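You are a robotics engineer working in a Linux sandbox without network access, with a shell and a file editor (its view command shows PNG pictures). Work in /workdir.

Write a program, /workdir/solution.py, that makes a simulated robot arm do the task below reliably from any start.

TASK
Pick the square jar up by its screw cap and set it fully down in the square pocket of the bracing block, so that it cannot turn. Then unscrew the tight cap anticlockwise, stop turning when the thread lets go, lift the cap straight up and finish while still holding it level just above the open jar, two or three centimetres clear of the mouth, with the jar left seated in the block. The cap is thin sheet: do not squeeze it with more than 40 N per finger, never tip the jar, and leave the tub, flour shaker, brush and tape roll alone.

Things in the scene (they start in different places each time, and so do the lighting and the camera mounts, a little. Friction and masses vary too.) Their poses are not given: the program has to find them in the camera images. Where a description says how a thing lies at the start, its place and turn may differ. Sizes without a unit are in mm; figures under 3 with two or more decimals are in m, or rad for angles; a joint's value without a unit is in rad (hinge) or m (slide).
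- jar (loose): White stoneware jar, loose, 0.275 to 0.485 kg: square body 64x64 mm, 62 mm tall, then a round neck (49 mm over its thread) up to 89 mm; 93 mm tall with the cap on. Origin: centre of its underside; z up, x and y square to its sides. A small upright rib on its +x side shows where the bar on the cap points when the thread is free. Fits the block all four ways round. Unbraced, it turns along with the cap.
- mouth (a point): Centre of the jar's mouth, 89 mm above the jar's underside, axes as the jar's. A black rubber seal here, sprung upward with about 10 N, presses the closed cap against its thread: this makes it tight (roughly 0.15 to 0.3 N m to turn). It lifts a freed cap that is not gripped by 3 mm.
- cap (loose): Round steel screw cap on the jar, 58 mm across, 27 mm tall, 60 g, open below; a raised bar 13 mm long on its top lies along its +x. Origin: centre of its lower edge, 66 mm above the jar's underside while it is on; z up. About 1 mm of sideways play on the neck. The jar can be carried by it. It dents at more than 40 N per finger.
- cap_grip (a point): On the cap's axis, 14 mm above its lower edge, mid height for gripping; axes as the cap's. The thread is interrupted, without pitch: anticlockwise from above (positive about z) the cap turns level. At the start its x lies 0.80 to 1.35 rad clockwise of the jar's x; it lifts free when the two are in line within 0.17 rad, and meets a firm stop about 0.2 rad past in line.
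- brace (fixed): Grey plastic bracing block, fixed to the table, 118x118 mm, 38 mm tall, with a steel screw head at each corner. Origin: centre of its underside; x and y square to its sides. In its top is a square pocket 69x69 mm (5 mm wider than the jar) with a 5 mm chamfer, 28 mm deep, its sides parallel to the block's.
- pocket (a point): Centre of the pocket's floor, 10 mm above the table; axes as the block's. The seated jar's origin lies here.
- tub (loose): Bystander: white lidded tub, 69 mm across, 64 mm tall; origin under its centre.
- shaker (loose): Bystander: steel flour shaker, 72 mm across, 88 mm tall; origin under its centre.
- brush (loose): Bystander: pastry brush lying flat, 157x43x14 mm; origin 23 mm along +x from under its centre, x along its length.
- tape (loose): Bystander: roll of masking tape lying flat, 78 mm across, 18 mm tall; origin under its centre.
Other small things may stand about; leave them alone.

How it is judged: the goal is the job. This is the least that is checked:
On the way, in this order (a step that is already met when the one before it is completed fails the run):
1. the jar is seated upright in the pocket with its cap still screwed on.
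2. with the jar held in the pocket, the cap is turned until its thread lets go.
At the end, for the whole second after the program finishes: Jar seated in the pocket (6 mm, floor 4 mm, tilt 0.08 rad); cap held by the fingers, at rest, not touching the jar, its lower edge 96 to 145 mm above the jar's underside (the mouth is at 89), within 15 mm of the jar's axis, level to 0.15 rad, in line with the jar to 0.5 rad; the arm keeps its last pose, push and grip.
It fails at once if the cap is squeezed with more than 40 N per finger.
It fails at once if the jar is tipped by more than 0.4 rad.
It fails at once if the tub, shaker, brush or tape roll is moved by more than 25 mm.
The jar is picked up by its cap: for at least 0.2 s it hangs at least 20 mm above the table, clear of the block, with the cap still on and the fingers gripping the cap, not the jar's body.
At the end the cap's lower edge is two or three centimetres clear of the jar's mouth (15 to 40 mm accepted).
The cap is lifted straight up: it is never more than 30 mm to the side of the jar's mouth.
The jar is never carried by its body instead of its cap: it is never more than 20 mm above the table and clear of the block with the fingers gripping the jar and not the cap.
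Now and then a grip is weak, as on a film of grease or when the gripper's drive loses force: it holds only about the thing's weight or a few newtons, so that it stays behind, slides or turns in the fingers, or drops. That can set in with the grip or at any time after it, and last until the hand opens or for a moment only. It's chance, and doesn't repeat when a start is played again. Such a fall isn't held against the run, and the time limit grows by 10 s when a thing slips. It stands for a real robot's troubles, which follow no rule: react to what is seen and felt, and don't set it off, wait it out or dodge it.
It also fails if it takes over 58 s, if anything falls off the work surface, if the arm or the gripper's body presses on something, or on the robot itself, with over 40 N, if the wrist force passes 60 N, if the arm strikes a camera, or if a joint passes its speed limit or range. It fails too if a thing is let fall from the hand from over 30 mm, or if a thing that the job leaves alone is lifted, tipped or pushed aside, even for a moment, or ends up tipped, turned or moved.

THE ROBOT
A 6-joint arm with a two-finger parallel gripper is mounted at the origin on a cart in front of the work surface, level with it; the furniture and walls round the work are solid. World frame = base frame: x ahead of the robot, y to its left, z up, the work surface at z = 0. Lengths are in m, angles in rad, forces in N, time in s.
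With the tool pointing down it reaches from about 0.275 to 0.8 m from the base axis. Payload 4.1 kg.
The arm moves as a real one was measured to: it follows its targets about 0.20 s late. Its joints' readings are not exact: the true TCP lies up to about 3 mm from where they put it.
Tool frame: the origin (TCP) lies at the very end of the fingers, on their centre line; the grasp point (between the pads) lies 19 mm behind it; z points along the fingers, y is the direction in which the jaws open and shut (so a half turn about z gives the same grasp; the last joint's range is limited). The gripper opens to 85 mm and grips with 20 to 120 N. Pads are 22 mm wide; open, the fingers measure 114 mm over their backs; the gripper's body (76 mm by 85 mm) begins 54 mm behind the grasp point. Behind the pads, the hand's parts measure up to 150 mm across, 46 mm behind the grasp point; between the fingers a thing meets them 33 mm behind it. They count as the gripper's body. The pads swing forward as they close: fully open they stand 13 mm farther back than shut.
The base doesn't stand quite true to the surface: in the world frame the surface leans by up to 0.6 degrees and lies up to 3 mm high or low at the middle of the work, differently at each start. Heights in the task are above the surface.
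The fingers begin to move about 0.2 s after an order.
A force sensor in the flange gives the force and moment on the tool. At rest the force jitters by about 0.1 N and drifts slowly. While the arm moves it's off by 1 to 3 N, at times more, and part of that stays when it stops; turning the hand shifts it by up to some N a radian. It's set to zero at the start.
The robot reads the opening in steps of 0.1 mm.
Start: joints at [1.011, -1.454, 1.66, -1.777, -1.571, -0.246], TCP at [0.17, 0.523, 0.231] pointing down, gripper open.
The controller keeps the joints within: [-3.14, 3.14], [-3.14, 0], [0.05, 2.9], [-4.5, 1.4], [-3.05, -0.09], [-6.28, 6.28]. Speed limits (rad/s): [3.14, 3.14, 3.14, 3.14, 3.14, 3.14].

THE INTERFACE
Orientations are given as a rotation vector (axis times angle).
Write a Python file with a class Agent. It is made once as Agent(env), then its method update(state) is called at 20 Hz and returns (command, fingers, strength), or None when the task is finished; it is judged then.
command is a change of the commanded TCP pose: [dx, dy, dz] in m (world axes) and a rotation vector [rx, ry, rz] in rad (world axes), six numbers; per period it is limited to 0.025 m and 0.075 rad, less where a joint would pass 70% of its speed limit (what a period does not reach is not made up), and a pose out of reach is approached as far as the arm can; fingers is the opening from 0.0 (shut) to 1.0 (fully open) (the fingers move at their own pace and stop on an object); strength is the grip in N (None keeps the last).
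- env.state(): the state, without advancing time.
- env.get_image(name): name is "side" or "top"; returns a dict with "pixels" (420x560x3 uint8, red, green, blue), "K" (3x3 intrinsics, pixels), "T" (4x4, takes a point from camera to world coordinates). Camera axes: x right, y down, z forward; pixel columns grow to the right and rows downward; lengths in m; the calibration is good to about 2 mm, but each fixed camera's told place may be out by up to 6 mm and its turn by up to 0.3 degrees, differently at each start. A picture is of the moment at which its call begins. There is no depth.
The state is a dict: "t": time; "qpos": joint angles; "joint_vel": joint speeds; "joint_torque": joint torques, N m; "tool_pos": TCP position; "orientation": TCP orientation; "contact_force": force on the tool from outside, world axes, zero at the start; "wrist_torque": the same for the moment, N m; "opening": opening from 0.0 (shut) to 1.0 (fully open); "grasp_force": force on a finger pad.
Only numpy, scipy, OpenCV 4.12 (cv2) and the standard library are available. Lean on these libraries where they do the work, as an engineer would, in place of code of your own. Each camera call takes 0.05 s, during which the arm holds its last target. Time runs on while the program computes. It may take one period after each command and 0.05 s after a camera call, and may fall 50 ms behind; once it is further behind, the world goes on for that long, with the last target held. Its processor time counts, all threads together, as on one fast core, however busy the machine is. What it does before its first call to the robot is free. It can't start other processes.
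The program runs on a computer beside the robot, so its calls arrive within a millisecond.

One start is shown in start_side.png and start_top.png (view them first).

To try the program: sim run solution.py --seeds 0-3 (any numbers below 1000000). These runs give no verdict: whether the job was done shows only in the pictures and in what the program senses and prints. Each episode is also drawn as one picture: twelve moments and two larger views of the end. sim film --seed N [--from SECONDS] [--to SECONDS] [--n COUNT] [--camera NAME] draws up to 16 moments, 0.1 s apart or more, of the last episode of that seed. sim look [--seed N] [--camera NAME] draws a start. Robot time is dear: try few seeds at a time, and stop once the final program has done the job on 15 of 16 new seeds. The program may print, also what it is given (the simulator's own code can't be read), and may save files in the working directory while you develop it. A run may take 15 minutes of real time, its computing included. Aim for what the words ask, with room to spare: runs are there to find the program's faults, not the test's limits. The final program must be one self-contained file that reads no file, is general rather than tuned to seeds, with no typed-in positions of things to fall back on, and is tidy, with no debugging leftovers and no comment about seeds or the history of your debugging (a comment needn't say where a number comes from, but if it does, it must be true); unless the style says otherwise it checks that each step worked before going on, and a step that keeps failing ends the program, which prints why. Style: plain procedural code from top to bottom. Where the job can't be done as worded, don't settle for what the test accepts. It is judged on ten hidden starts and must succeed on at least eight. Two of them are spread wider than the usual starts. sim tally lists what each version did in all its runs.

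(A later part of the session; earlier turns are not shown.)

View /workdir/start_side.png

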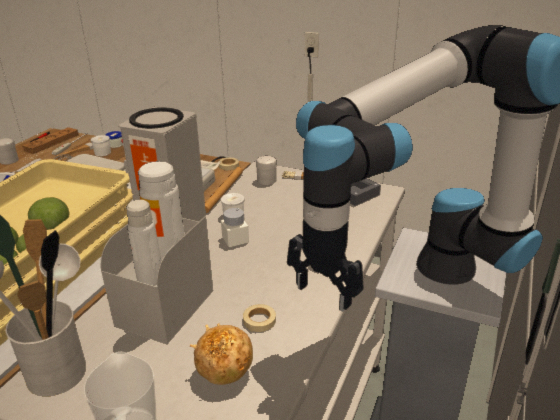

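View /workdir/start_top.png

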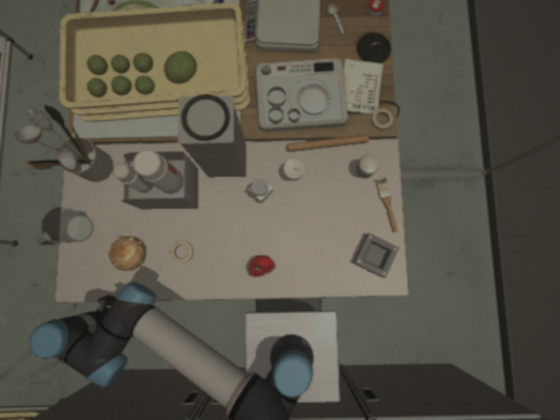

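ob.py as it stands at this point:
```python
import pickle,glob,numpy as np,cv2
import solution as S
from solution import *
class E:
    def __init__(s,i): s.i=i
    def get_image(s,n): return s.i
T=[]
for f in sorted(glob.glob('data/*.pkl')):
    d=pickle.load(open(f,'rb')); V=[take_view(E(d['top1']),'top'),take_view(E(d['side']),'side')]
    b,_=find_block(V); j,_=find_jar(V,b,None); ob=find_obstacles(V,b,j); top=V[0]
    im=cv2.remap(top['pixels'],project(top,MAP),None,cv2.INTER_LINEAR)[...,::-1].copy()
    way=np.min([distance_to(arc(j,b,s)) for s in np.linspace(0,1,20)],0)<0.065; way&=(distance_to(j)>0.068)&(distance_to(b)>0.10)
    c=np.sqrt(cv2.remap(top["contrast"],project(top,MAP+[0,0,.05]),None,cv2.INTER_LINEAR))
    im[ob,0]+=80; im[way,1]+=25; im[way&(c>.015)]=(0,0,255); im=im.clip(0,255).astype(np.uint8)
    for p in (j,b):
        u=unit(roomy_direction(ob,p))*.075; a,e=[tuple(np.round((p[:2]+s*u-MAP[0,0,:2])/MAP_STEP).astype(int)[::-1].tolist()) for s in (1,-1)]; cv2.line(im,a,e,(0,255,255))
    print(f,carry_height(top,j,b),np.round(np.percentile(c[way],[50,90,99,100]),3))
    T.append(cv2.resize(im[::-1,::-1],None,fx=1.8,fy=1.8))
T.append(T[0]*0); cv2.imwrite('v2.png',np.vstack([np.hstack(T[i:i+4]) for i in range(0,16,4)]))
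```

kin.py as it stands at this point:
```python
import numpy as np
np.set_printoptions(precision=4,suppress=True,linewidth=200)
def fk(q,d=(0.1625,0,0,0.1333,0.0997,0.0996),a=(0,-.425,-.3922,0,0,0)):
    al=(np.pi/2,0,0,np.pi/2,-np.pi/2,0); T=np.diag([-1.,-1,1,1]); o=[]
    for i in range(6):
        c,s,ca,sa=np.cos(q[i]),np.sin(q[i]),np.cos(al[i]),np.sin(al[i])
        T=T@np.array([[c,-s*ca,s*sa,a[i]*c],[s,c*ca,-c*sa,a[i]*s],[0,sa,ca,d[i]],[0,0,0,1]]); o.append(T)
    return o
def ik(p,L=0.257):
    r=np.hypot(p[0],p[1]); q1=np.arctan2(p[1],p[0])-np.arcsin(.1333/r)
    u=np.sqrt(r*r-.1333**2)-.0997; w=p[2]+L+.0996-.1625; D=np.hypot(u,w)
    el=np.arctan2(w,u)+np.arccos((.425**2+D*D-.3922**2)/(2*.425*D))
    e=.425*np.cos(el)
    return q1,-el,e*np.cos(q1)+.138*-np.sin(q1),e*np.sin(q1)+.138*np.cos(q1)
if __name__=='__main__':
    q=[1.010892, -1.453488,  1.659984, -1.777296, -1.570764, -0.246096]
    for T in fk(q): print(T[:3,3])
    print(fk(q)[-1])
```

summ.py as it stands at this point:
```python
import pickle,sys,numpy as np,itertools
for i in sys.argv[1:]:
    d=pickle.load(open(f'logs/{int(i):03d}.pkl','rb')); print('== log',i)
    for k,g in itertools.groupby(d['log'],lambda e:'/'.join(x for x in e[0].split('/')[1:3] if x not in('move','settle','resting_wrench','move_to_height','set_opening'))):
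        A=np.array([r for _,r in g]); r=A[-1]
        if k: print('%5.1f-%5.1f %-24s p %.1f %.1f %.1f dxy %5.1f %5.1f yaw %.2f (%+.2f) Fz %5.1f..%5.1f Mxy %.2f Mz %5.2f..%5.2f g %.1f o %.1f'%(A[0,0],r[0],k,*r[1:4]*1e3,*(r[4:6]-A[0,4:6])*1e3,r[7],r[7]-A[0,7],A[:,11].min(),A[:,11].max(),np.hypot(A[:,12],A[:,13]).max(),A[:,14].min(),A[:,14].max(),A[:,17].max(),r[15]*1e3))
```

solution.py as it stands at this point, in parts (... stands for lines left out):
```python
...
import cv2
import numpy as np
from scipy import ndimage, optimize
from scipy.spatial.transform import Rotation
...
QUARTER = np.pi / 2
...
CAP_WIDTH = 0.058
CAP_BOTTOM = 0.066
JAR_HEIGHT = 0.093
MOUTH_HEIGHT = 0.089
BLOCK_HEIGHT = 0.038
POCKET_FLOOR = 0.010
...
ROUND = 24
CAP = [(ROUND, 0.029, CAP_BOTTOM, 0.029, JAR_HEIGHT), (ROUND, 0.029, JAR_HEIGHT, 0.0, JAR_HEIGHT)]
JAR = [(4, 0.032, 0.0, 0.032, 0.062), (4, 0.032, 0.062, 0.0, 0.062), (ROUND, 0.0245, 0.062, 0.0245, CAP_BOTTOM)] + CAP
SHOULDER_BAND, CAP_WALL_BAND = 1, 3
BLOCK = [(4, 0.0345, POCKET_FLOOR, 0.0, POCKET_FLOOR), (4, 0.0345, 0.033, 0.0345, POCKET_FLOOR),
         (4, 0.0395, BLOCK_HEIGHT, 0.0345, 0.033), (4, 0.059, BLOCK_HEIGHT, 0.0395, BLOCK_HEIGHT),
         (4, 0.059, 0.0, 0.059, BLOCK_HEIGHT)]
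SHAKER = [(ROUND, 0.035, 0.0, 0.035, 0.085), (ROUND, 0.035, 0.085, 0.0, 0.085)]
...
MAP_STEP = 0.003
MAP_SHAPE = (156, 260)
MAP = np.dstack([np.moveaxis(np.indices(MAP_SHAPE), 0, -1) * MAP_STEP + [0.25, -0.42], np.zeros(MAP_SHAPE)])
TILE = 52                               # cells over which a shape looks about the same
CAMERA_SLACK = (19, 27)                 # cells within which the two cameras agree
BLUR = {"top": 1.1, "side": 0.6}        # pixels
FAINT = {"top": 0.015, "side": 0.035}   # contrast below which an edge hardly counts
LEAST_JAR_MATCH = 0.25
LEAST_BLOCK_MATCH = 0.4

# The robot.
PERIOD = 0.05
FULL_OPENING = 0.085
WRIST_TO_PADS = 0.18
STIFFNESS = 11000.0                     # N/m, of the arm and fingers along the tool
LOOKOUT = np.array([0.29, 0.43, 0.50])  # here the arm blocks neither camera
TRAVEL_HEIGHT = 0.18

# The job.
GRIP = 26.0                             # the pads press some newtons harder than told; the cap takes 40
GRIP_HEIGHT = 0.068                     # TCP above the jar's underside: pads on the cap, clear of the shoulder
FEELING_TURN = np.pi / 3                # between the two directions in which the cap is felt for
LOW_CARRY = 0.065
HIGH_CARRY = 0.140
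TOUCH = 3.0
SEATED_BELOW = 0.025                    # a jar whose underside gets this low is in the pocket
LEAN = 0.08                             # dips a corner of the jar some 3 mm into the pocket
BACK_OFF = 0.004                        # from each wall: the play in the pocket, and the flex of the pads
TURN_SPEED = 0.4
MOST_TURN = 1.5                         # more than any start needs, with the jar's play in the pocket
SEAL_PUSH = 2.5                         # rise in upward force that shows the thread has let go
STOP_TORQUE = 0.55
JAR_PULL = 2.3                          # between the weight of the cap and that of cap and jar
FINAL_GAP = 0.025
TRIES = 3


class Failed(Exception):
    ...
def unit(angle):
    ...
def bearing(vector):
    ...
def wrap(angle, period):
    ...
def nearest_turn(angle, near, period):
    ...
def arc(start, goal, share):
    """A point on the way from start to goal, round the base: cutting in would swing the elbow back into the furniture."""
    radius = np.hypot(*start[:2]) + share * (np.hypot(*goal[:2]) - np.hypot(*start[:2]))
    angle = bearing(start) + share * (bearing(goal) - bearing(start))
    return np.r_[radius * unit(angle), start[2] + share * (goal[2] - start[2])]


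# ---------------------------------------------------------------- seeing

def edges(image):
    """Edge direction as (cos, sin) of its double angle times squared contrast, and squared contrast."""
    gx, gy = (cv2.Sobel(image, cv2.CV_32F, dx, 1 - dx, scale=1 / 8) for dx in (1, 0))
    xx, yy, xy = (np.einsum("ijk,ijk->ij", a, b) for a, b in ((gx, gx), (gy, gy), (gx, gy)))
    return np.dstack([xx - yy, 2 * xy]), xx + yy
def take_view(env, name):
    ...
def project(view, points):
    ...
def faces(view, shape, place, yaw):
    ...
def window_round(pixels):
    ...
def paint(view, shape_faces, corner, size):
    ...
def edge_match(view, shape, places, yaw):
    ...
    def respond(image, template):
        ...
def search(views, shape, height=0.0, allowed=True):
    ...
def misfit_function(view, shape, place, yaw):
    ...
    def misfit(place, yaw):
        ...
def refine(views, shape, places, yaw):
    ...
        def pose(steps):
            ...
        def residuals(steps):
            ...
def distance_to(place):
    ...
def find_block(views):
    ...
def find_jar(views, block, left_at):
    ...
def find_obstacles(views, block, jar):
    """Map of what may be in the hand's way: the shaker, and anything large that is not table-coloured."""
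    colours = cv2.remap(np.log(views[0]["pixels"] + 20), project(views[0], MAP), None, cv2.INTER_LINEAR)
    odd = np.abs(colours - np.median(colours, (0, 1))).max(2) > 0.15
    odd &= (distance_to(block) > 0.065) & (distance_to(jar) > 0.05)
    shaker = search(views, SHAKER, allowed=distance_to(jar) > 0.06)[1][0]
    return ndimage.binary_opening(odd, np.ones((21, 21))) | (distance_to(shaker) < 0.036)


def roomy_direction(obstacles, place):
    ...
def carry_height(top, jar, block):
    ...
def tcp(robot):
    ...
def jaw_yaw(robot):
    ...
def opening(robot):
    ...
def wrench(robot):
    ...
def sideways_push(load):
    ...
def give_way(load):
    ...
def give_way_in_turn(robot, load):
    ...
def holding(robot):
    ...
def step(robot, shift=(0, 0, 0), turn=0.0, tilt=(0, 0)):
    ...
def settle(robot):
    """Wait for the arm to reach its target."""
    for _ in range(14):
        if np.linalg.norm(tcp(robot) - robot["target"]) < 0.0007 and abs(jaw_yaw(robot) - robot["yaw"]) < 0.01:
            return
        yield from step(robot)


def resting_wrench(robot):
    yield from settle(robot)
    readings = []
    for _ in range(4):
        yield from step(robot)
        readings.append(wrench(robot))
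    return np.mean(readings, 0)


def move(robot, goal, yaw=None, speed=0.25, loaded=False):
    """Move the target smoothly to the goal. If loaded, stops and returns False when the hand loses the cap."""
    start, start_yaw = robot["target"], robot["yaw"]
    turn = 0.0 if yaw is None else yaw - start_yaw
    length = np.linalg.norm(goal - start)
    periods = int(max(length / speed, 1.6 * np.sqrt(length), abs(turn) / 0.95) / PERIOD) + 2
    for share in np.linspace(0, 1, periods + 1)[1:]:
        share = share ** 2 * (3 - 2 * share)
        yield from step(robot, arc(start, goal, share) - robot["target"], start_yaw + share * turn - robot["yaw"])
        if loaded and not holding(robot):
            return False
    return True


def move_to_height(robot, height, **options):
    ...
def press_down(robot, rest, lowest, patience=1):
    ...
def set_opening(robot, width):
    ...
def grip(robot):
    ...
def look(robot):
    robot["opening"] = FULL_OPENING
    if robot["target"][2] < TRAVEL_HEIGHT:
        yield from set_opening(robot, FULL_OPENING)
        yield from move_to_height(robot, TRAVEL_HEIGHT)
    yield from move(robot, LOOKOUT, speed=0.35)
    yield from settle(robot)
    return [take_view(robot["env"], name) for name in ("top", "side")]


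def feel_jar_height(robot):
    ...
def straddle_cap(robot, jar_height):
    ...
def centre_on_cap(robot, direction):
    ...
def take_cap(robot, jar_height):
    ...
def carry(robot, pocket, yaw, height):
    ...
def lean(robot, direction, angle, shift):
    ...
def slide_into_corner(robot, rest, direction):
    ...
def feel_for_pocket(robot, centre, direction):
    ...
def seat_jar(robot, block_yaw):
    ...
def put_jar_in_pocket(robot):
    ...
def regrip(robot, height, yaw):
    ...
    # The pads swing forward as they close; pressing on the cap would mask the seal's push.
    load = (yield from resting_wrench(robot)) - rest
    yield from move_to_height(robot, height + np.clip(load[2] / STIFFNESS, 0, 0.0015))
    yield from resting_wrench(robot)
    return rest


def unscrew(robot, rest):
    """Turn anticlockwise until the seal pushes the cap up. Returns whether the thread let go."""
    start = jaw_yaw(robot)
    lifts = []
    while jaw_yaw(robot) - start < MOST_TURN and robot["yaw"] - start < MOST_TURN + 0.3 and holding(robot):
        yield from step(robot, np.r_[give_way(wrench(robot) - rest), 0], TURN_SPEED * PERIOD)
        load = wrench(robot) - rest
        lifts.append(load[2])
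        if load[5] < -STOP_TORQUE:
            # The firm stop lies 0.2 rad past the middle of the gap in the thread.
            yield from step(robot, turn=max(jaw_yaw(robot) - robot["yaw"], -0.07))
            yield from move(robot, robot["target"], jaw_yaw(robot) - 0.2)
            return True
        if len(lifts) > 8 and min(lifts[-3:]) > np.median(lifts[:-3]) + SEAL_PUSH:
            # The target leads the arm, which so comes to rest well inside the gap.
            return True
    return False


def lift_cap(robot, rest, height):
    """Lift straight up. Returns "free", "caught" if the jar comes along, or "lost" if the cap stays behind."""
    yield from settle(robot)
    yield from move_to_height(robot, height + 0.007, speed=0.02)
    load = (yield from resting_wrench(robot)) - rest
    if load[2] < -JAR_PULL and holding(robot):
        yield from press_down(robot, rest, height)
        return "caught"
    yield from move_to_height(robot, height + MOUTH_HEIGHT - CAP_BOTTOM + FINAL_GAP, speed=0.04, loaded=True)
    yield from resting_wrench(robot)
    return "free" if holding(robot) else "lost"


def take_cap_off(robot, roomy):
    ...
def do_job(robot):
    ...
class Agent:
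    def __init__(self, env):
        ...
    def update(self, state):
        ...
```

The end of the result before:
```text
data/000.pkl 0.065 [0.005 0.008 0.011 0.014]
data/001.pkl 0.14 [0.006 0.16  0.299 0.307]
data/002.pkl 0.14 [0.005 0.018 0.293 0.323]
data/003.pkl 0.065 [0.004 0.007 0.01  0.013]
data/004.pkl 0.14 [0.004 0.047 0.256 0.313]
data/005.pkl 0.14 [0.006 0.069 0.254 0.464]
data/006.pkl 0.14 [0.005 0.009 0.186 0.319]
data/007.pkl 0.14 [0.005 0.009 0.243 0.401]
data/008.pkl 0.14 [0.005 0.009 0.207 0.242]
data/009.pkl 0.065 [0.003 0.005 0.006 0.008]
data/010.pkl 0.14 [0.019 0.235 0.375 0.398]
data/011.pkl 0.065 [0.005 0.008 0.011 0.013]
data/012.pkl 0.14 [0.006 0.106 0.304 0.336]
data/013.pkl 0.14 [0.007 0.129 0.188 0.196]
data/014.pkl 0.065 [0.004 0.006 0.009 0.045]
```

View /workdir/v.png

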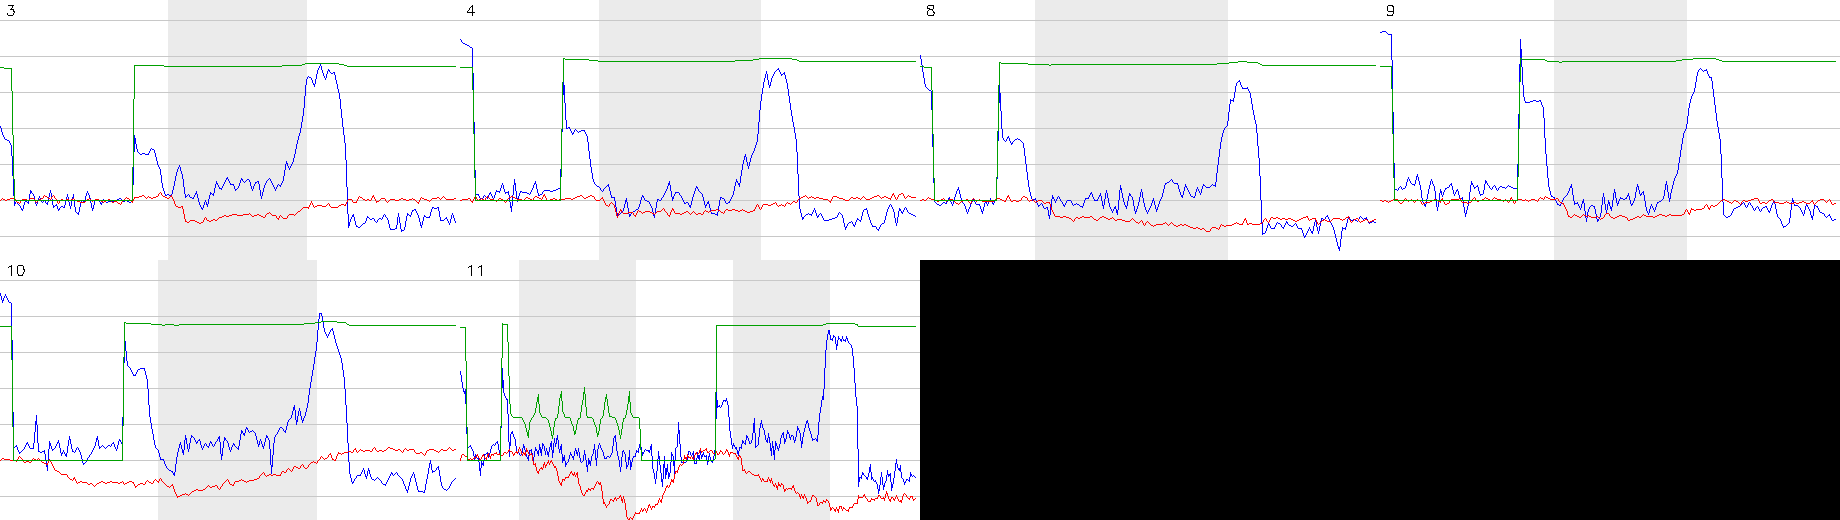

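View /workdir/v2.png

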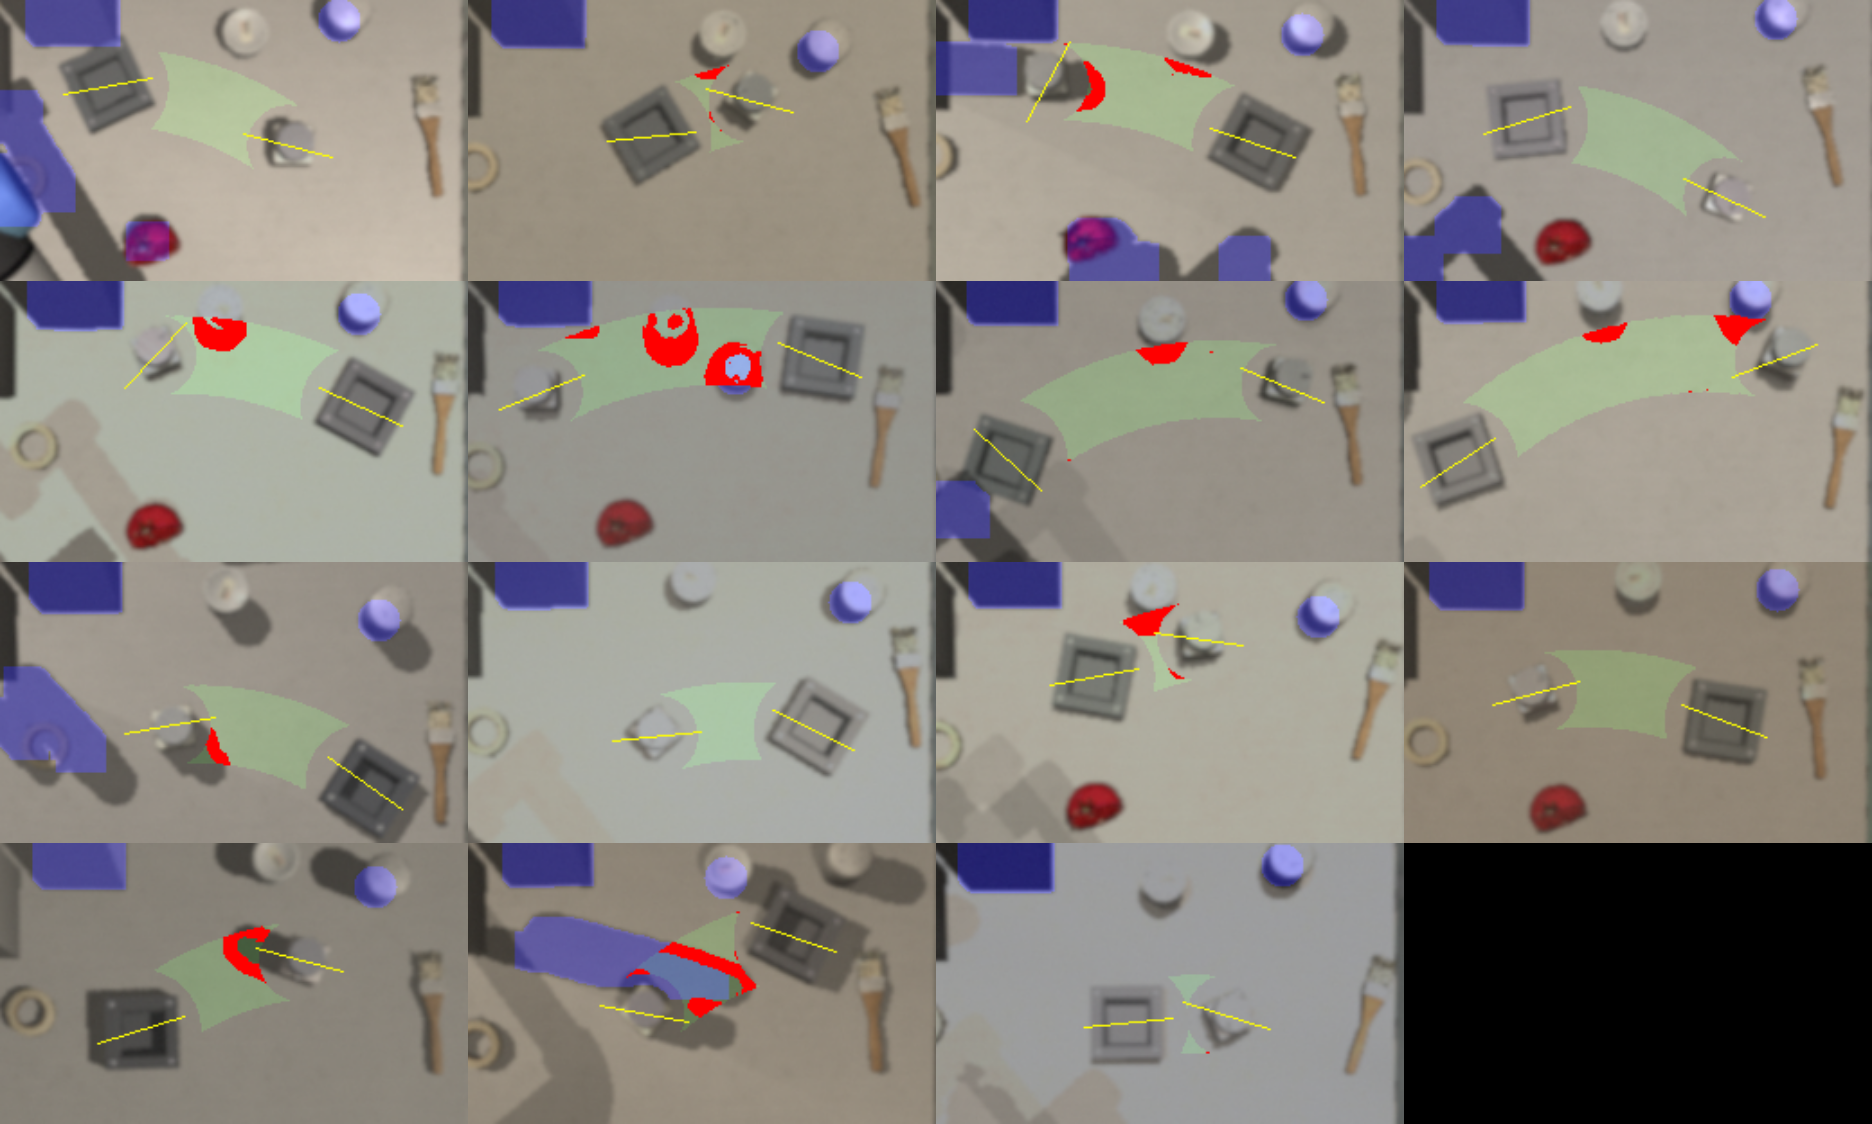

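```bash
cd /workdir; python3 - <<'E'
s=open('solution.py').read()
def rep(a,b):
    global s
    assert a in s, a
    s=s.replace(a,b)
a=s.index("def arc("); b=s.index("# ---------------------------------------------------------------- seeing")
s=s[:a]+'''def on_way(start, goal, share):
    """A point on the straight way to the goal, kept out from the base lest the elbow swing back into the furniture."""
    point = start + share * (goal - start)
    least = min(KEEP_OUT, (1 - share) * np.hypot(*start[:2]) + share * np.hypot(*goal[:2]))
    return np.r_[point[:2] * max(1, least / np.hypot(*point[:2])), point[2]]


'''+s[b:]
rep("arc(jar","on_way(jar"); rep("arc(start","on_way(start")
rep("TRAVEL_HEIGHT = 0.18\n","TRAVEL_HEIGHT = 0.18\nKEEP_OUT = 0.48                         # a move does not cut in closer to the base than this\n")
rep('''    shaker = search(views, SHAKER, allowed=distance_to(jar) > 0.06)[1][0]
    return ndimage.binary_opening(odd, np.ones((21, 21))) | (distance_to(shaker) < 0.036)
''','''    large = ndimage.binary_opening(np.pad(odd, 20, mode="edge"), np.ones((21, 21)))[20:-20, 20:-20]
    # A patch that reaches right up to the jar or the block is a shadow.
    patches = ndimage.label(large)[0]
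    shadows = patches[(distance_to(block) < 0.068) | (distance_to(jar) < 0.053)]
    shaker = search(views, SHAKER, allowed=distance_to(jar) > 0.06)[1][0]
    return (large & ~np.isin(patches, shadows)) | (distance_to(shaker) < 0.036)
''')
a=s.index("def unscrew("); b=s.index("def lift_cap")
s=s[:a]+'''def unscrew(robot, rest):
    """Turn anticlockwise until the seal pushes the cap up. Returns whether the thread let go."""
    start = robot["yaw"]
    loads = [wrench(robot) - rest] * 10
    while robot["yaw"] - start < MOST_TURN and holding(robot) and robot["state"]["grasp_force"] > GRIP / 2:
        yield from step(robot, np.r_[give_way(loads[-1]), 0], TURN_SPEED * PERIOD)
        loads.append(wrench(robot) - rest)
        # The sensor drifts as the hand turns, so changes are taken from the last second or so.
        changes = loads[-2:] - np.median(loads[-30:-3], 0)
        if changes[-1, 5] < -STOP_TORQUE:
            # The firm stop lies 0.2 rad past the middle of the gap in the thread.
            yield from step(robot, turn=max(jaw_yaw(robot) - robot["yaw"], -0.07))
            yield from move(robot, robot["target"], jaw_yaw(robot) - 0.2)
            return True
        if changes[:, 2].min() > SEAL_PUSH:
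            # The arm lags its target by about 0.1 rad, so it comes to rest well inside the gap.
            return True
    return False


'''+s[b:]
rep("MOST_TURN = 1.5  ","MOST_TURN = 1.65 "); rep("SEAL_PUSH = 2.5","SEAL_PUSH = 3.8"); rep("STOP_TORQUE = 0.55","STOP_TORQUE = 0.45")
rep("HIGH_CARRY = 0.140","HIGH_CARRY = 0.135")
open('solution.py','w').write(s)
E
sed -i 's/arc(j,b/on_way(j,b/' ob.py; OPENBLAS_NUM_THREADS=1 python3 ob.py | cut -c1-20 | tr '\n' ' '
python3 - <<'E'
import numpy as np,pickle
from kin import ik
from solution import *
for g in [(.35,-.25),(.3,-.3),(.36,.05),(.4,0),(.36,.2),(.4,.26),(.6,-.3),(.6,.17)]:
    print(g,'elbow x %.3f'%min(ik(on_way(LOOKOUT,np.r_[g,.18],u),.173)[2] for u in np.linspace(0,1,30)), '%.3f'%min(ik(on_way(np.array([.33,-.27,.2]),np.r_[g,.2],u),.173)[2] for u in np.linspace(0,1,30)))
for i in (3,4,8,9,10,11):
    d=pickle.load(open(f'logs/{i:03d}.pkl','rb')); A=np.array([r for n,r in d['log'] if 'unscrew' in n or 'lift_cap' in n]); k=A[:,11].argmax(); e=A[-1,7]
    print(i,' '.join('%.2f:%.1f'%(r[7]-e,r[11]) for r in A[max(0,k-22):k:2]))
E
```

View /workdir/v2.png

```text
data/000.pkl 0.065 [ data/001.pkl 0.135 [ data/002.pkl 0.135 [ data/003.pkl 0.065 [ data/004.pkl 0.135 [ data/005.pkl 0.135 [ data/006.pkl 0.135 [ data/007.pkl 0.135 [ data/008.pkl 0.135 [ data/009.pkl 0.065 [ data/010.pkl 0.135 [ data/011.pkl 0.065 [ data/012.pkl 0.135 [ data/013.pkl 0.135 [ data/014.pkl 0.065 [ (0.35, -0.25) elbow x -0.078 0.071
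(0.3, -0.3) elbow x -0.078 0.078
(0.36, 0.05) elbow x -0.119 -0.107
(0.4, 0) elbow x -0.085 -0.049
(0.36, 0.2) elbow x -0.113 -0.111
(0.4, 0.26) elbow x -0.086 -0.056
(0.6, -0.3) elbow x -0.072 0.078
(0.6, 0.17) elbow x -0.052 0.033
3 -0.42:1.1 -0.38:0.7 -0.34:1.2 -0.30:0.5 -0.26:0.8 -0.22:2.2 -0.18:2.0 -0.14:3.3 -0.10:4.8 -0.06:6.9 -0.03:6.3
4 -0.40:-0.7 -0.36:-0.9 -0.32:0.1 -0.28:-0.1 -0.24:1.1 -0.20:1.9 -0.16:1.7 -0.12:2.8 -0.08:5.3 -0.04:7.1 -0.02:6.9
8 -0.44:0.9 -0.40:0.4 -0.36:0.9 -0.32:0.2 -0.28:0.7 -0.24:0.9 -0.20:0.7 -0.16:0.8 -0.12:3.4 -0.08:4.1 -0.04:5.5
9 -0.42:0.9 -0.38:0.5 -0.34:-0.8 -0.30:-0.7 -0.26:-0.1 -0.22:1.0 -0.18:0.5 -0.14:1.5 -0.10:3.6 -0.06:5.3 -0.03:6.0
10 -0.50:0.8 -0.46:0.7 -0.42:1.1 -0.38:1.2 -0.34:1.8 -0.30:1.5 -0.26:2.3 -0.22:1.9 -0.18:2.1 -0.14:3.0 -0.10:5.1
11 -0.52:1.4 -0.48:1.6 -0.44:0.7 -0.40:1.6 -0.36:2.2 -0.32:1.6 -0.28:1.1 -0.24:1.2 -0.20:2.5 -0.16:3.5 -0.12:5.7
```

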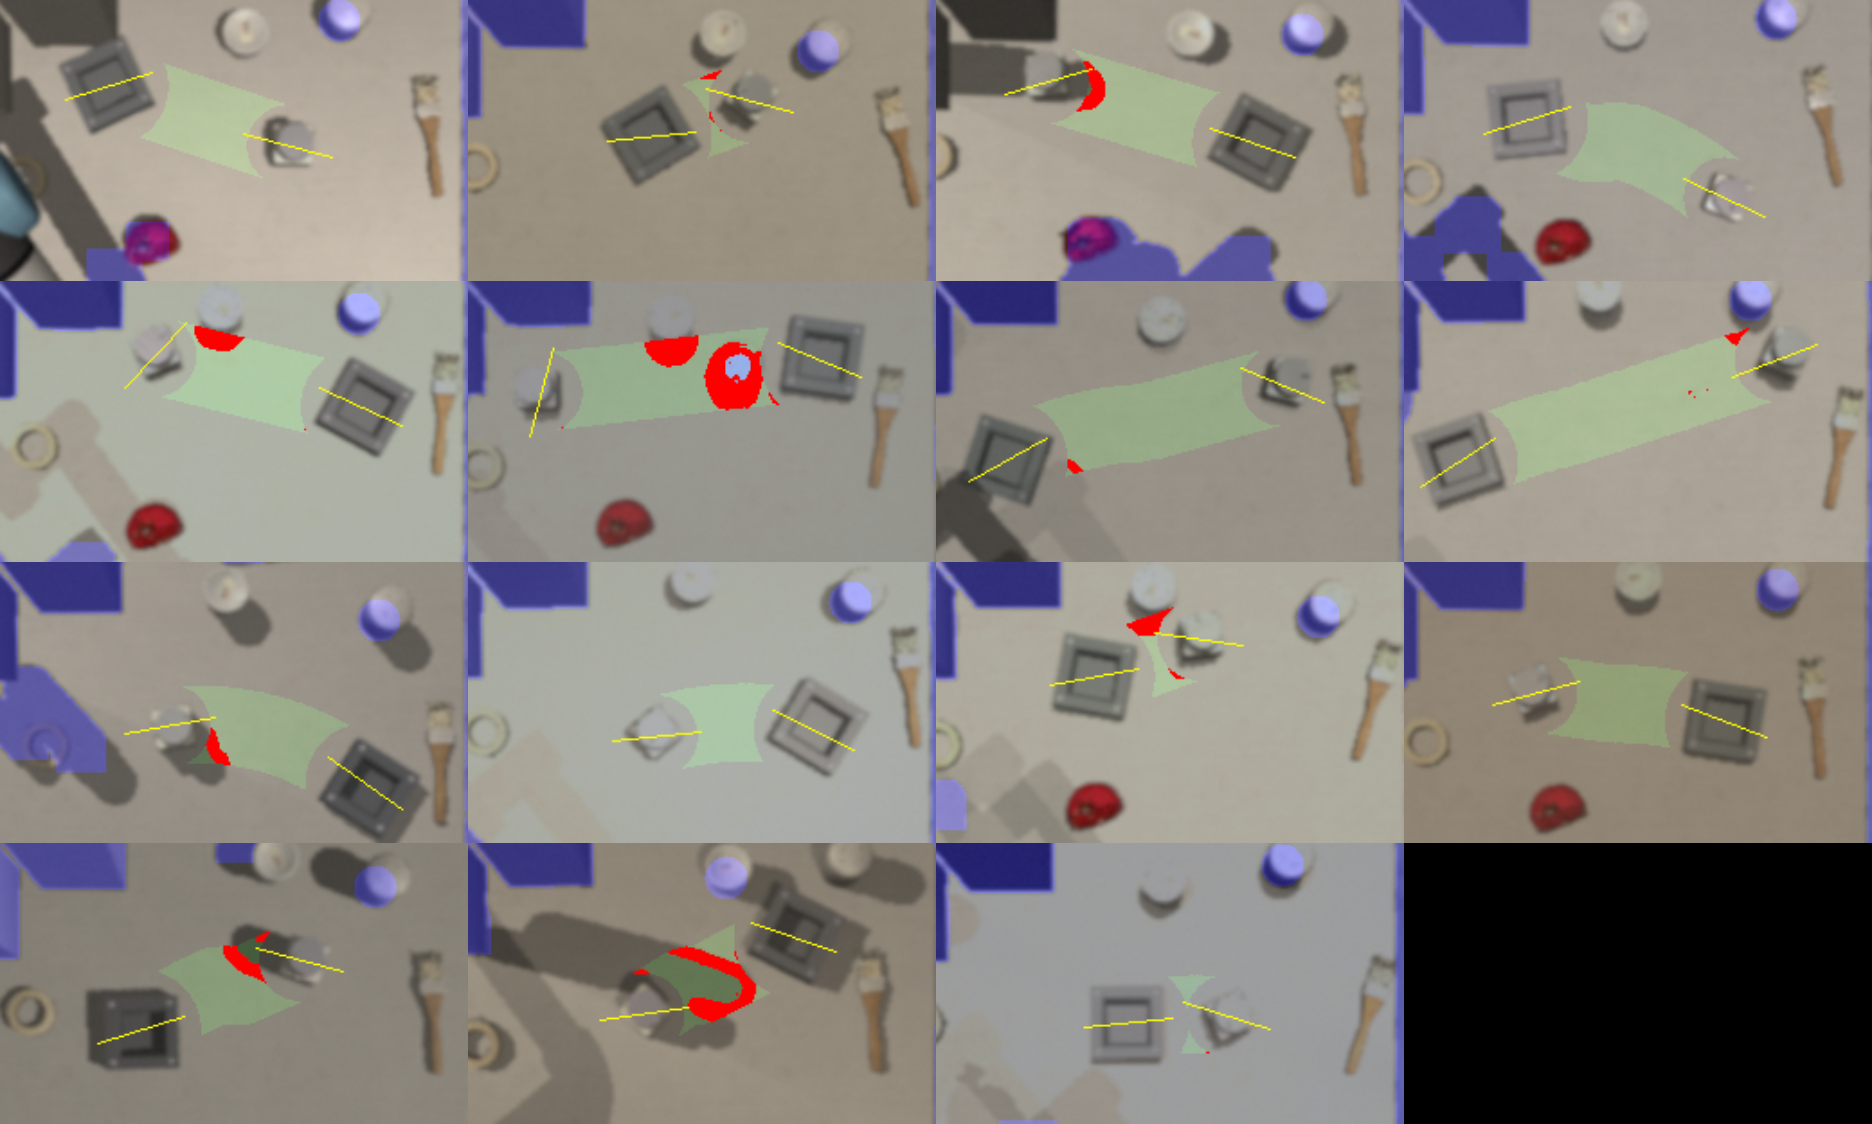

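```bash
cd /workdir; sed -i 's/SEAL_PUSH = 3.8/SEAL_PUSH = 3.3/' solution.py
cat > inj.txt <<'E'

_B = Agent
class Agent(_B):
    on = None
    def update(self, st):
        r = super().update(st)
        if r is None: return r
        n = self.log[-1][0]; z = st['tool_pos'][2]
        if self.on is None and FAULTS and FAULTS[0][0](n, z):
            self.on = FAULTS.pop(0)[1]; print('fault at', st['t'], n, z)
        if self.on is not None:
            self.on -= 1
            if self.on < 0 or r[1] > 0.5: self.on = None
            else: return r[0], 0.75, r[2]
        return r
E
F='grep -v -e refine -e roomy -e drawn -e 1.run -e printed -e peaks'
(cat solution.py wrap.txt inj.txt; cat <<'E'
FAULTS=[(lambda n,z:'carry' in n and z>.069,99),(lambda n,z:'lift_cap' in n and z>.090,99)]
E
) > dev.py; sim run dev.py --seeds 15 | $F
(cat solution.py wrap.txt inj.txt; cat <<'E'
FAULTS=[(lambda n,z:'seat_jar/press_down' in n and z<.099,99)]
_u=unscrew; _k=[0]
def unscrew(robot,rest):
    _k[0]+=1
    r=yield from _u(robot,rest)
    print('unscrew',r,robot['state']['t'])
    return r and _k[0]>1
E
) > dev.py; sim run dev.py --seeds 3 | $F; python3 summ.py 12 13 | grep -v -e 'take_cap ' -e 'regrip '
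```

```text
seed 15: stopped at 37.50 s: the force at the wrist passed 60 N (37.5 s, 1.05 s of it while the program computed)
    log 12
    search 0.8
    search 0.52
    search 0.74
    carry_height 0.065
    fault at 13.4083 put_jar_in_pocket/carry/move_to_height/move 0.0692324751214242
    The jar is not in the hand; looking for it again.
    search 0.53
    search 0.74
    carry_height 0.065
seed 3: ran (34.91 s, 0.71 s of it while the program computed)
    log 13
    search 0.71
    search 0.48
    search 0.75
    carry_height 0.065
    Stopped at 33.5 s: the fingers do not get round the cap.
== log 12
  0.0-  1.4 look                     p 289.8 430.3 499.3 dxy 119.3 -92.4 yaw -0.31 (-0.00) Fz  -3.8..  1.8 Mxy 0.13 Mz -0.01.. 0.04 g 0.0 o 85.0
  4.6-  7.0 take_cap/straddle_cap    p 427.1 43.6 69.4 dxy   0.0   0.0 yaw 1.15 (+0.00) Fz  -0.9..  2.0 Mxy 0.11 Mz -0.01.. 0.04 g 0.0 o 85.0
  7.1-  9.0 take_cap/centre_on_cap   p 426.6 42.6 68.0 dxy  -0.9  -2.1 yaw 1.15 (+0.00) Fz   0.9..  2.1 Mxy 0.23 Mz  0.01.. 0.05 g 0.5 o 62.3
 10.6- 12.8 take_cap/centre_on_cap   p 427.8 40.8 68.0 dxy   2.4  -1.1 yaw 2.20 (+0.09) Fz   0.2..  1.9 Mxy 0.27 Mz -0.11..-0.06 g 0.4 o 62.6
 12.9- 13.2 take_cap/grip            p 428.6 40.5 68.2 dxy   0.0   0.0 yaw 2.20 (+0.00) Fz   0.2..  7.0 Mxy 0.99 Mz -0.10..-0.06 g 29.0 o 56.7
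 13.2- 13.6 carry                    p 428.2 40.6 82.1 dxy   0.0   0.0 yaw 2.20 (-0.00) Fz  -6.6..  4.9 Mxy 0.30 Mz -0.10..-0.06 g 29.0 o 56.7
 13.7- 16.7 look                     p 292.4 423.5 495.1 dxy -138.5 389.5 yaw 2.20 (+0.00) Fz  -2.1..  3.2 Mxy 0.28 Mz -0.10..-0.05 g 0.0 o 85.0
 19.5- 22.0 take_cap/straddle_cap    p 423.0 43.3 69.1 dxy   0.0   0.0 yaw 1.16 (-0.00) Fz  -0.9..  1.6 Mxy 0.12 Mz -0.01.. 0.04 g 0.0 o 85.0
 22.1- 25.4 take_cap/centre_on_cap   p 423.2 43.8 65.3 dxy   0.2   0.4 yaw 1.17 (-0.00) Fz   0.3..  6.1 Mxy 0.41 Mz -0.00.. 0.05 g 26.5 o 59.0
 27.0- 30.1 take_cap/centre_on_cap   p 425.6 42.7 65.3 dxy   2.4  -1.0 yaw 2.21 (+0.09) Fz   0.2..  2.0 Mxy 0.38 Mz -0.11..-0.06 g 0.7 o 62.6
 30.2- 30.5 take_cap/grip            p 425.8 42.7 65.5 dxy   0.0   0.0 yaw 2.21 (+0.00) Fz   1.1..  7.7 Mxy 1.10 Mz -0.11..-0.07 g 28.9 o 56.8
 30.6- 33.0 carry                    p 442.1 -221.4 127.3 dxy  16.6 -267.9 yaw 0.90 (-1.31) Fz  -5.3..  5.1 Mxy 0.26 Mz -0.11.. 0.01 g 28.9 o 56.8
 33.0- 33.9 seat_jar                 p 442.0 -225.0 122.7 dxy   0.0   0.0 yaw 0.88 (-0.01) Fz  -4.1.. -3.3 Mxy 0.11 Mz -0.00.. 0.03 g 28.9 o 56.8
 33.9- 37.2 seat_jar/press_down      p 442.1 -227.1 73.0 dxy  -0.6  -1.6 yaw 0.88 (+0.00) Fz  -4.7.. 26.3 Mxy 2.38 Mz  0.00.. 0.07 g 34.6 o 56.7
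== log 13
  0.0-  1.4 look                     p 289.8 430.3 499.3 dxy 119.3 -92.4 yaw -0.31 (-0.00) Fz  -3.8..  0.3 Mxy 0.12 Mz -0.02.. 0.02 g 0.0 o 85.0
  5.2- 33.5 take_cap/straddle_cap    p 377.9 -170.5 80.2 dxy  -6.5  -4.7 yaw 0.62 (+0.00) Fz  -1.7..  0.8 Mxy 0.08 Mz -0.02.. 0.05 g 0.0 o 85.0
```

```bash
cd /workdir; python3 - <<'E'
s=open('solution.py').read()
def rep(a,b):
    global s
    assert a in s, a
    s=s.replace(a,b)
rep('''            return
        yield from step(robot)


def resting_wrench''','''            return
        yield from step(robot)
    if np.linalg.norm(tcp(robot) - robot["target"]) > 0.0012 or abs(jaw_yaw(robot) - robot["yaw"]) > 0.015:
        # The controller has cut a command short, so its target is not the one reckoned here.
        robot["target"], robot["yaw"] = tcp(robot), jaw_yaw(robot)


def resting_wrench''')
rep('''    length = np.linalg.norm(goal - start)
    periods = int(max(length / speed, 1.6 * np.sqrt(length), abs(turn) / 0.95) / PERIOD) + 2
''','''    # Paced by the quickest stretch, so that no period asks for more than the controller gives.
    way = [on_way(start, goal, share) for share in np.linspace(0, 1, 11)]
    length = 10 * np.linalg.norm(np.diff(way, axis=0), axis=1).max()
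    wrist_turn = abs(turn) + abs(bearing(goal) - bearing(start))
    periods = int(max(length / speed, 1.6 * np.sqrt(length), abs(turn) / 0.95, wrist_turn / 1.2) / PERIOD) + 2
''')
rep("speed=0.35","speed=0.3")
open('solution.py','w').write(s)
E
cat >> wrap.txt <<'E'
_s = step
def step(robot, shift=(0, 0, 0), turn=0.0, tilt=(0, 0)):
    if np.linalg.norm(shift) > .025 or np.linalg.norm(np.r_[tilt, turn]) > .075: print('OVER', robot['state']['t'], shift, turn)
    yield from _s(robot, shift, turn, tilt)
_se = settle
def settle(robot):
    a = robot['target'].copy(); y = robot['yaw']
    yield from _se(robot)
    if np.abs(a - robot['target']).max() > 0 or y != robot['yaw']: print('RESYNC', robot['state']['t'], robot['target'] - a, robot['yaw'] - y)
E
F='grep -v -e refine -e roomy -e drawn -e 1.run -e printed'
cat > fA.txt <<'E'
FAULTS=[(lambda n,z:'carry' in n and z>.069,99),(lambda n,z:'lift_cap' in n and z>.090,99)]
E
cat > fB.txt <<'E'
FAULTS=[(lambda n,z:'seat_jar/press_down' in n and z<.099,99)]
_u=unscrew; _k=[0]
def unscrew(robot,rest):
    _k[0]+=1
    r=yield from _u(robot,rest)
    print('unscrew',r,robot['state']['t'])
    return r and _k[0]>1
E
cat solution.py wrap.txt inj.txt fA.txt > dev.py; sim run dev.py --seeds 15 | $F
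cat solution.py wrap.txt inj.txt fB.txt > dev.py; sim run dev.py --seeds 3 | $F; python3 summ.py 14 15 | grep -v -e 'take_cap ' -e 'regrip '
```

```text
seed 15: ran (49.85 s, 1.25 s of it while the program computed)
  peaks (forces smoothed over 0.04 s; joint_speed as a share of its limit): {'wrist_N': 8.97, 'joint_speed': 0.57}
    log 14
    search 0.8
    search 0.52
    search 0.74
    carry_height 0.065
    fault at 13.9083 put_jar_in_pocket/carry/move_to_height/move/step 0.06923533751843741
    The jar is not in the hand; looking for it again.
    search 0.51
    search 0.74
    carry_height 0.065
    The cap is not turning; gripping it again.
    fault at 42.95 take_cap_off/lift_cap/move_to_height/move/step 0.09026733913039973
    The cap is lost; gripping it again.
    The cap is off and held above the jar.
seed 3: ran (52.24 s, 1.59 s of it while the program computed)
  peaks (forces smoothed over 0.04 s; joint_speed as a share of its limit): {'wrist_N': 9.83, 'joint_speed': 0.43}
    log 15
    search 0.71
    search 0.48
    search 0.75
    carry_height 0.065
    fault at 20.3333 put_jar_in_pocket/seat_jar/press_down/step 0.09865532568305475
    The jar is not in the hand; looking for it again.
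    search 0.47
    search 0.75
    carry_height 0.065
    unscrew False 43.8417
    The cap is not turning; gripping it again.
    unscrew True 48.2417
    The cap is off and held above the jar.
== log 14
  0.0-  1.4 look                     p 289.7 430.4 499.0 dxy 119.5 -92.6 yaw -0.31 (-0.00) Fz  -3.3..  1.8 Mxy 0.12 Mz -0.01.. 0.04 g 0.0 o 85.0
  1.5-  4.4 step                     p 429.1 62.6 194.8 dxy 136.9 -386.0 yaw 1.08 (+1.39) Fz  -1.5..  3.0 Mxy 0.15 Mz -0.01.. 0.04 g 0.0 o 85.0
  5.0-  7.4 take_cap/straddle_cap    p 427.1 43.3 69.4 dxy   0.0   0.0 yaw 1.15 (+0.00) Fz   0.4..  2.0 Mxy 0.12 Mz -0.01.. 0.05 g 0.0 o 85.0
  7.5-  9.5 take_cap/centre_on_cap   p 426.7 42.4 68.0 dxy  -0.7  -1.6 yaw 1.15 (+0.00) Fz   0.8..  2.1 Mxy 0.22 Mz -0.01.. 0.02 g 0.5 o 61.4
 11.1- 13.3 take_cap/centre_on_cap   p 427.4 41.2 68.0 dxy   1.9  -0.9 yaw 2.20 (+0.09) Fz   0.4..  1.9 Mxy 0.30 Mz -0.09..-0.05 g 0.5 o 61.4
 13.4- 13.7 take_cap/grip            p 428.4 40.8 68.2 dxy   0.0   0.0 yaw 2.20 (+0.00) Fz   0.3..  8.7 Mxy 0.40 Mz -0.10..-0.07 g 31.4 o 56.7
 13.7- 14.1 carry                    p 428.0 40.8 82.1 dxy   0.0   0.0 yaw 2.20 (-0.00) Fz  -5.8..  5.1 Mxy 0.34 Mz -0.11..-0.06 g 30.8 o 56.7
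 14.2- 17.3 look                     p 290.4 429.2 499.3 dxy -138.3 389.2 yaw 2.20 (+0.00) Fz  -2.3..  2.2 Mxy 0.27 Mz -0.10..-0.04 g 0.0 o 85.0
 17.3- 19.6 step                     p 423.4 70.2 196.3 dxy 131.0 -380.0 yaw 1.22 (-0.98) Fz  -0.9..  2.2 Mxy 0.23 Mz -0.10.. 0.01 g 0.0 o 85.0
 20.2- 22.6 take_cap/straddle_cap    p 421.2 49.2 69.4 dxy   0.0   0.0 yaw 1.16 (-0.00) Fz  -0.2..  1.7 Mxy 0.12 Mz -0.01.. 0.05 g 0.0 o 85.0
 22.7- 24.6 take_cap/centre_on_cap   p 420.0 46.4 68.0 dxy  -1.6  -3.7 yaw 1.16 (-0.00) Fz   0.2..  2.0 Mxy 0.23 Mz -0.01.. 0.03 g 0.5 o 66.2
 26.1- 28.1 take_cap/centre_on_cap   p 424.0 43.6 68.0 dxy   5.2  -2.3 yaw 2.21 (+0.09) Fz   0.1..  1.8 Mxy 0.39 Mz -0.11..-0.06 g 0.7 o 67.9
 28.2- 28.6 take_cap/grip            p 425.0 43.2 68.2 dxy   0.0   0.0 yaw 2.21 (+0.00) Fz   0.2..  9.7 Mxy 0.44 Mz -0.11..-0.07 g 30.9 o 56.7
 28.6- 31.1 carry                    p 440.6 -220.9 132.2 dxy  16.0 -267.5 yaw 0.92 (-1.29) Fz  -6.4..  5.8 Mxy 0.35 Mz -0.10.. 0.03 g 37.5 o 56.4
 31.2- 31.6 seat_jar                 p 440.6 -224.0 127.8 dxy   0.0   0.0 yaw 0.91 (-0.01) Fz  -3.9.. -3.3 Mxy 0.10 Mz  0.01.. 0.04 g 37.5 o 56.4
 31.6- 35.1 seat_jar/press_down      p 441.0 -224.4 80.1 dxy  -0.4   0.3 yaw 0.91 (-0.00) Fz  -4.5.. 10.0 Mxy 0.62 Mz  0.00.. 0.06 g 38.9 o 56.4
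 36.5- 36.9 regrip/grip              p 440.6 -224.1 80.5 dxy   0.0   0.0 yaw 0.51 (-0.00) Fz   0.9..  8.5 Mxy 0.29 Mz  0.03.. 0.06 g 29.8 o 56.7
 38.0- 38.5 regrip/grip              p 440.6 -224.0 80.4 dxy   0.0   0.0 yaw 0.51 (+0.00) Fz   1.3..  9.8 Mxy 0.66 Mz  0.03.. 0.05 g 29.9 o 56.7
 39.0- 41.5 unscrew/step             p 440.0 -225.2 80.8 dxy  -0.6  -1.1 yaw 1.41 (+0.90) Fz  -0.5..  5.0 Mxy 0.45 Mz -0.09.. 0.05 g 29.6 o 56.7
 41.5- 43.7 lift_cap                 p 439.8 -225.1 110.3 dxy   0.0   0.0 yaw 1.51 (+0.08) Fz  -1.0..  8.9 Mxy 0.48 Mz -0.07.. 0.01 g 29.9 o 63.8
 45.2- 45.6 regrip/grip              p 439.9 -225.2 80.3 dxy   0.0   0.0 yaw 1.51 (-0.00) Fz   0.4..  4.6 Mxy 0.32 Mz -0.04.. 0.01 g 30.6 o 56.8
 46.1- 48.4 lift_cap                 p 439.8 -225.1 128.0 dxy   0.0   0.0 yaw 1.51 (+0.00) Fz  -1.3..  0.7 Mxy 0.16 Mz -0.04.. 0.02 g 17.1 o 57.1
== log 15
  0.0-  1.4 look                     p 289.7 430.4 499.0 dxy 119.5 -92.6 yaw -0.31 (-0.00) Fz  -3.4..  0.4 Mxy 0.09 Mz -0.02.. 0.02 g 0.0 o 85.0
  1.5-  5.5 step                     p 392.7 -165.5 187.1 dxy  95.9 -605.0 yaw 0.60 (+0.91) Fz  -2.7..  1.3 Mxy 0.09 Mz -0.01.. 0.03 g 0.0 o 85.0
  6.1-  8.5 take_cap/straddle_cap    p 385.9 -175.5 69.4 dxy   0.0   0.0 yaw 0.62 (+0.00) Fz  -1.4..  0.7 Mxy 0.06 Mz -0.01.. 0.04 g 0.0 o 85.0
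  8.6- 10.6 take_cap/centre_on_cap   p 386.7 -175.0 68.0 dxy   1.5   1.1 yaw 0.62 (+0.00) Fz  -1.3..  0.2 Mxy 0.25 Mz -0.01.. 0.04 g 0.5 o 61.4
 12.2- 14.3 take_cap/centre_on_cap   p 385.6 -172.0 68.0 dxy  -2.4   3.4 yaw 1.67 (+0.09) Fz  -1.1..  0.3 Mxy 0.20 Mz -0.01.. 0.04 g 0.4 o 65.2
 14.4- 14.7 take_cap/grip            p 385.2 -171.3 68.3 dxy   0.0   0.0 yaw 1.67 (-0.00) Fz  -1.0..  7.2 Mxy 0.64 Mz -0.01.. 0.02 g 30.9 o 56.7
 14.8- 17.9 carry                    p 513.2 153.6 132.2 dxy 129.4 327.1 yaw 2.13 (+0.46) Fz  -7.8..  5.6 Mxy 0.50 Mz -0.01.. 0.03 g 30.8 o 56.7
 17.9- 18.3 seat_jar                 p 514.1 156.0 127.8 dxy   0.0   0.0 yaw 2.13 (+0.00) Fz  -5.2.. -4.9 Mxy 0.06 Mz -0.01.. 0.02 g 29.7 o 56.7
 18.3- 21.0 seat_jar/press_down      p 514.4 156.0 93.4 dxy   0.0   0.0 yaw 2.13 (+0.00) Fz  -5.6..  0.1 Mxy 0.08 Mz -0.02.. 0.04 g 29.7 o 63.8
 21.0- 23.9 look                     p 290.4 429.6 499.4 dxy -224.4 274.0 yaw 2.13 (+0.00) Fz  -2.1..  2.0 Mxy 0.12 Mz -0.02.. 0.03 g 0.0 o 85.0
 24.0- 26.2 step                     p 495.5 175.9 201.2 dxy 218.7 -271.9 yaw 1.40 (-0.73) Fz  -3.8..  2.2 Mxy 0.11 Mz -0.01.. 0.03 g 0.0 o 85.0
 26.3- 28.0 feel_jar_height          p 509.3 157.3 143.1 dxy   0.0   0.0 yaw 1.35 (-0.04) Fz  -2.8..  0.4 Mxy 0.09 Mz -0.01.. 0.03 g 0.0 o 0.0
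 28.0- 30.9 feel_jar_height/press_down p 509.6 157.4 101.5 dxy  -0.4  -0.0 yaw 1.35 (+0.00) Fz  -0.9.. 10.4 Mxy 0.82 Mz -0.00.. 0.03 g 5.0 o 0.0
 31.0- 31.9 feel_jar_height          p 508.9 157.3 109.6 dxy   0.0   0.0 yaw 1.35 (-0.00) Fz  -1.0..  9.7 Mxy 0.53 Mz  0.00.. 0.02 g 4.6 o 78.6
 32.0- 34.5 take_cap/straddle_cap    p 508.9 157.3 77.7 dxy   0.0   0.0 yaw 1.35 (-0.00) Fz  -1.1..  0.7 Mxy 0.07 Mz -0.00.. 0.03 g 0.0 o 85.0
 34.5- 36.4 take_cap/centre_on_cap   p 508.9 157.4 76.7 dxy   0.2   0.9 yaw 1.35 (+0.00) Fz  -0.8..  0.3 Mxy 0.27 Mz -0.00.. 0.03 g 0.5 o 58.0
 38.1- 40.2 take_cap/centre_on_cap   p 511.6 157.7 76.7 dxy   3.5  -0.8 yaw 2.39 (+0.09) Fz  -1.2..  0.8 Mxy 0.32 Mz -0.01.. 0.02 g 0.5 o 64.3
 40.2- 40.6 take_cap/grip            p 512.7 157.4 76.9 dxy   0.0   0.0 yaw 2.39 (+0.00) Fz  -0.8..  3.5 Mxy 1.24 Mz -0.02.. 0.01 g 30.9 o 56.7
 42.7- 43.1 regrip/grip              p 512.8 157.4 77.1 dxy   0.0   0.0 yaw 1.26 (-0.00) Fz  -0.7..  5.6 Mxy 0.67 Mz  0.01.. 0.02 g 30.4 o 56.8
 43.6- 43.8 unscrew/unscrew          p 512.7 157.4 77.2 dxy   0.0  -0.0 yaw 1.27 (+0.01) Fz  -0.8..  0.3 Mxy 0.17 Mz -0.01.. 0.02 g 29.8 o 56.8
 44.7- 45.1 regrip/grip              p 512.8 157.4 77.1 dxy   0.0   0.0 yaw 1.26 (-0.00) Fz  -0.8..  6.3 Mxy 0.64 Mz  0.00.. 0.03 g 30.7 o 56.8
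 45.7- 48.2 unscrew/unscrew          p 512.8 156.6 77.4 dxy  -0.2  -0.9 yaw 2.18 (+0.92) Fz  -1.8..  4.4 Mxy 0.59 Mz -0.09.. 0.02 g 30.6 o 56.8
 48.2- 50.8 lift_cap                 p 512.5 156.6 124.7 dxy   0.0   0.0 yaw 2.28 (+0.08) Fz  -2.2..  6.7 Mxy 0.53 Mz -0.06.. 0.02 g 30.8 o 56.8
```

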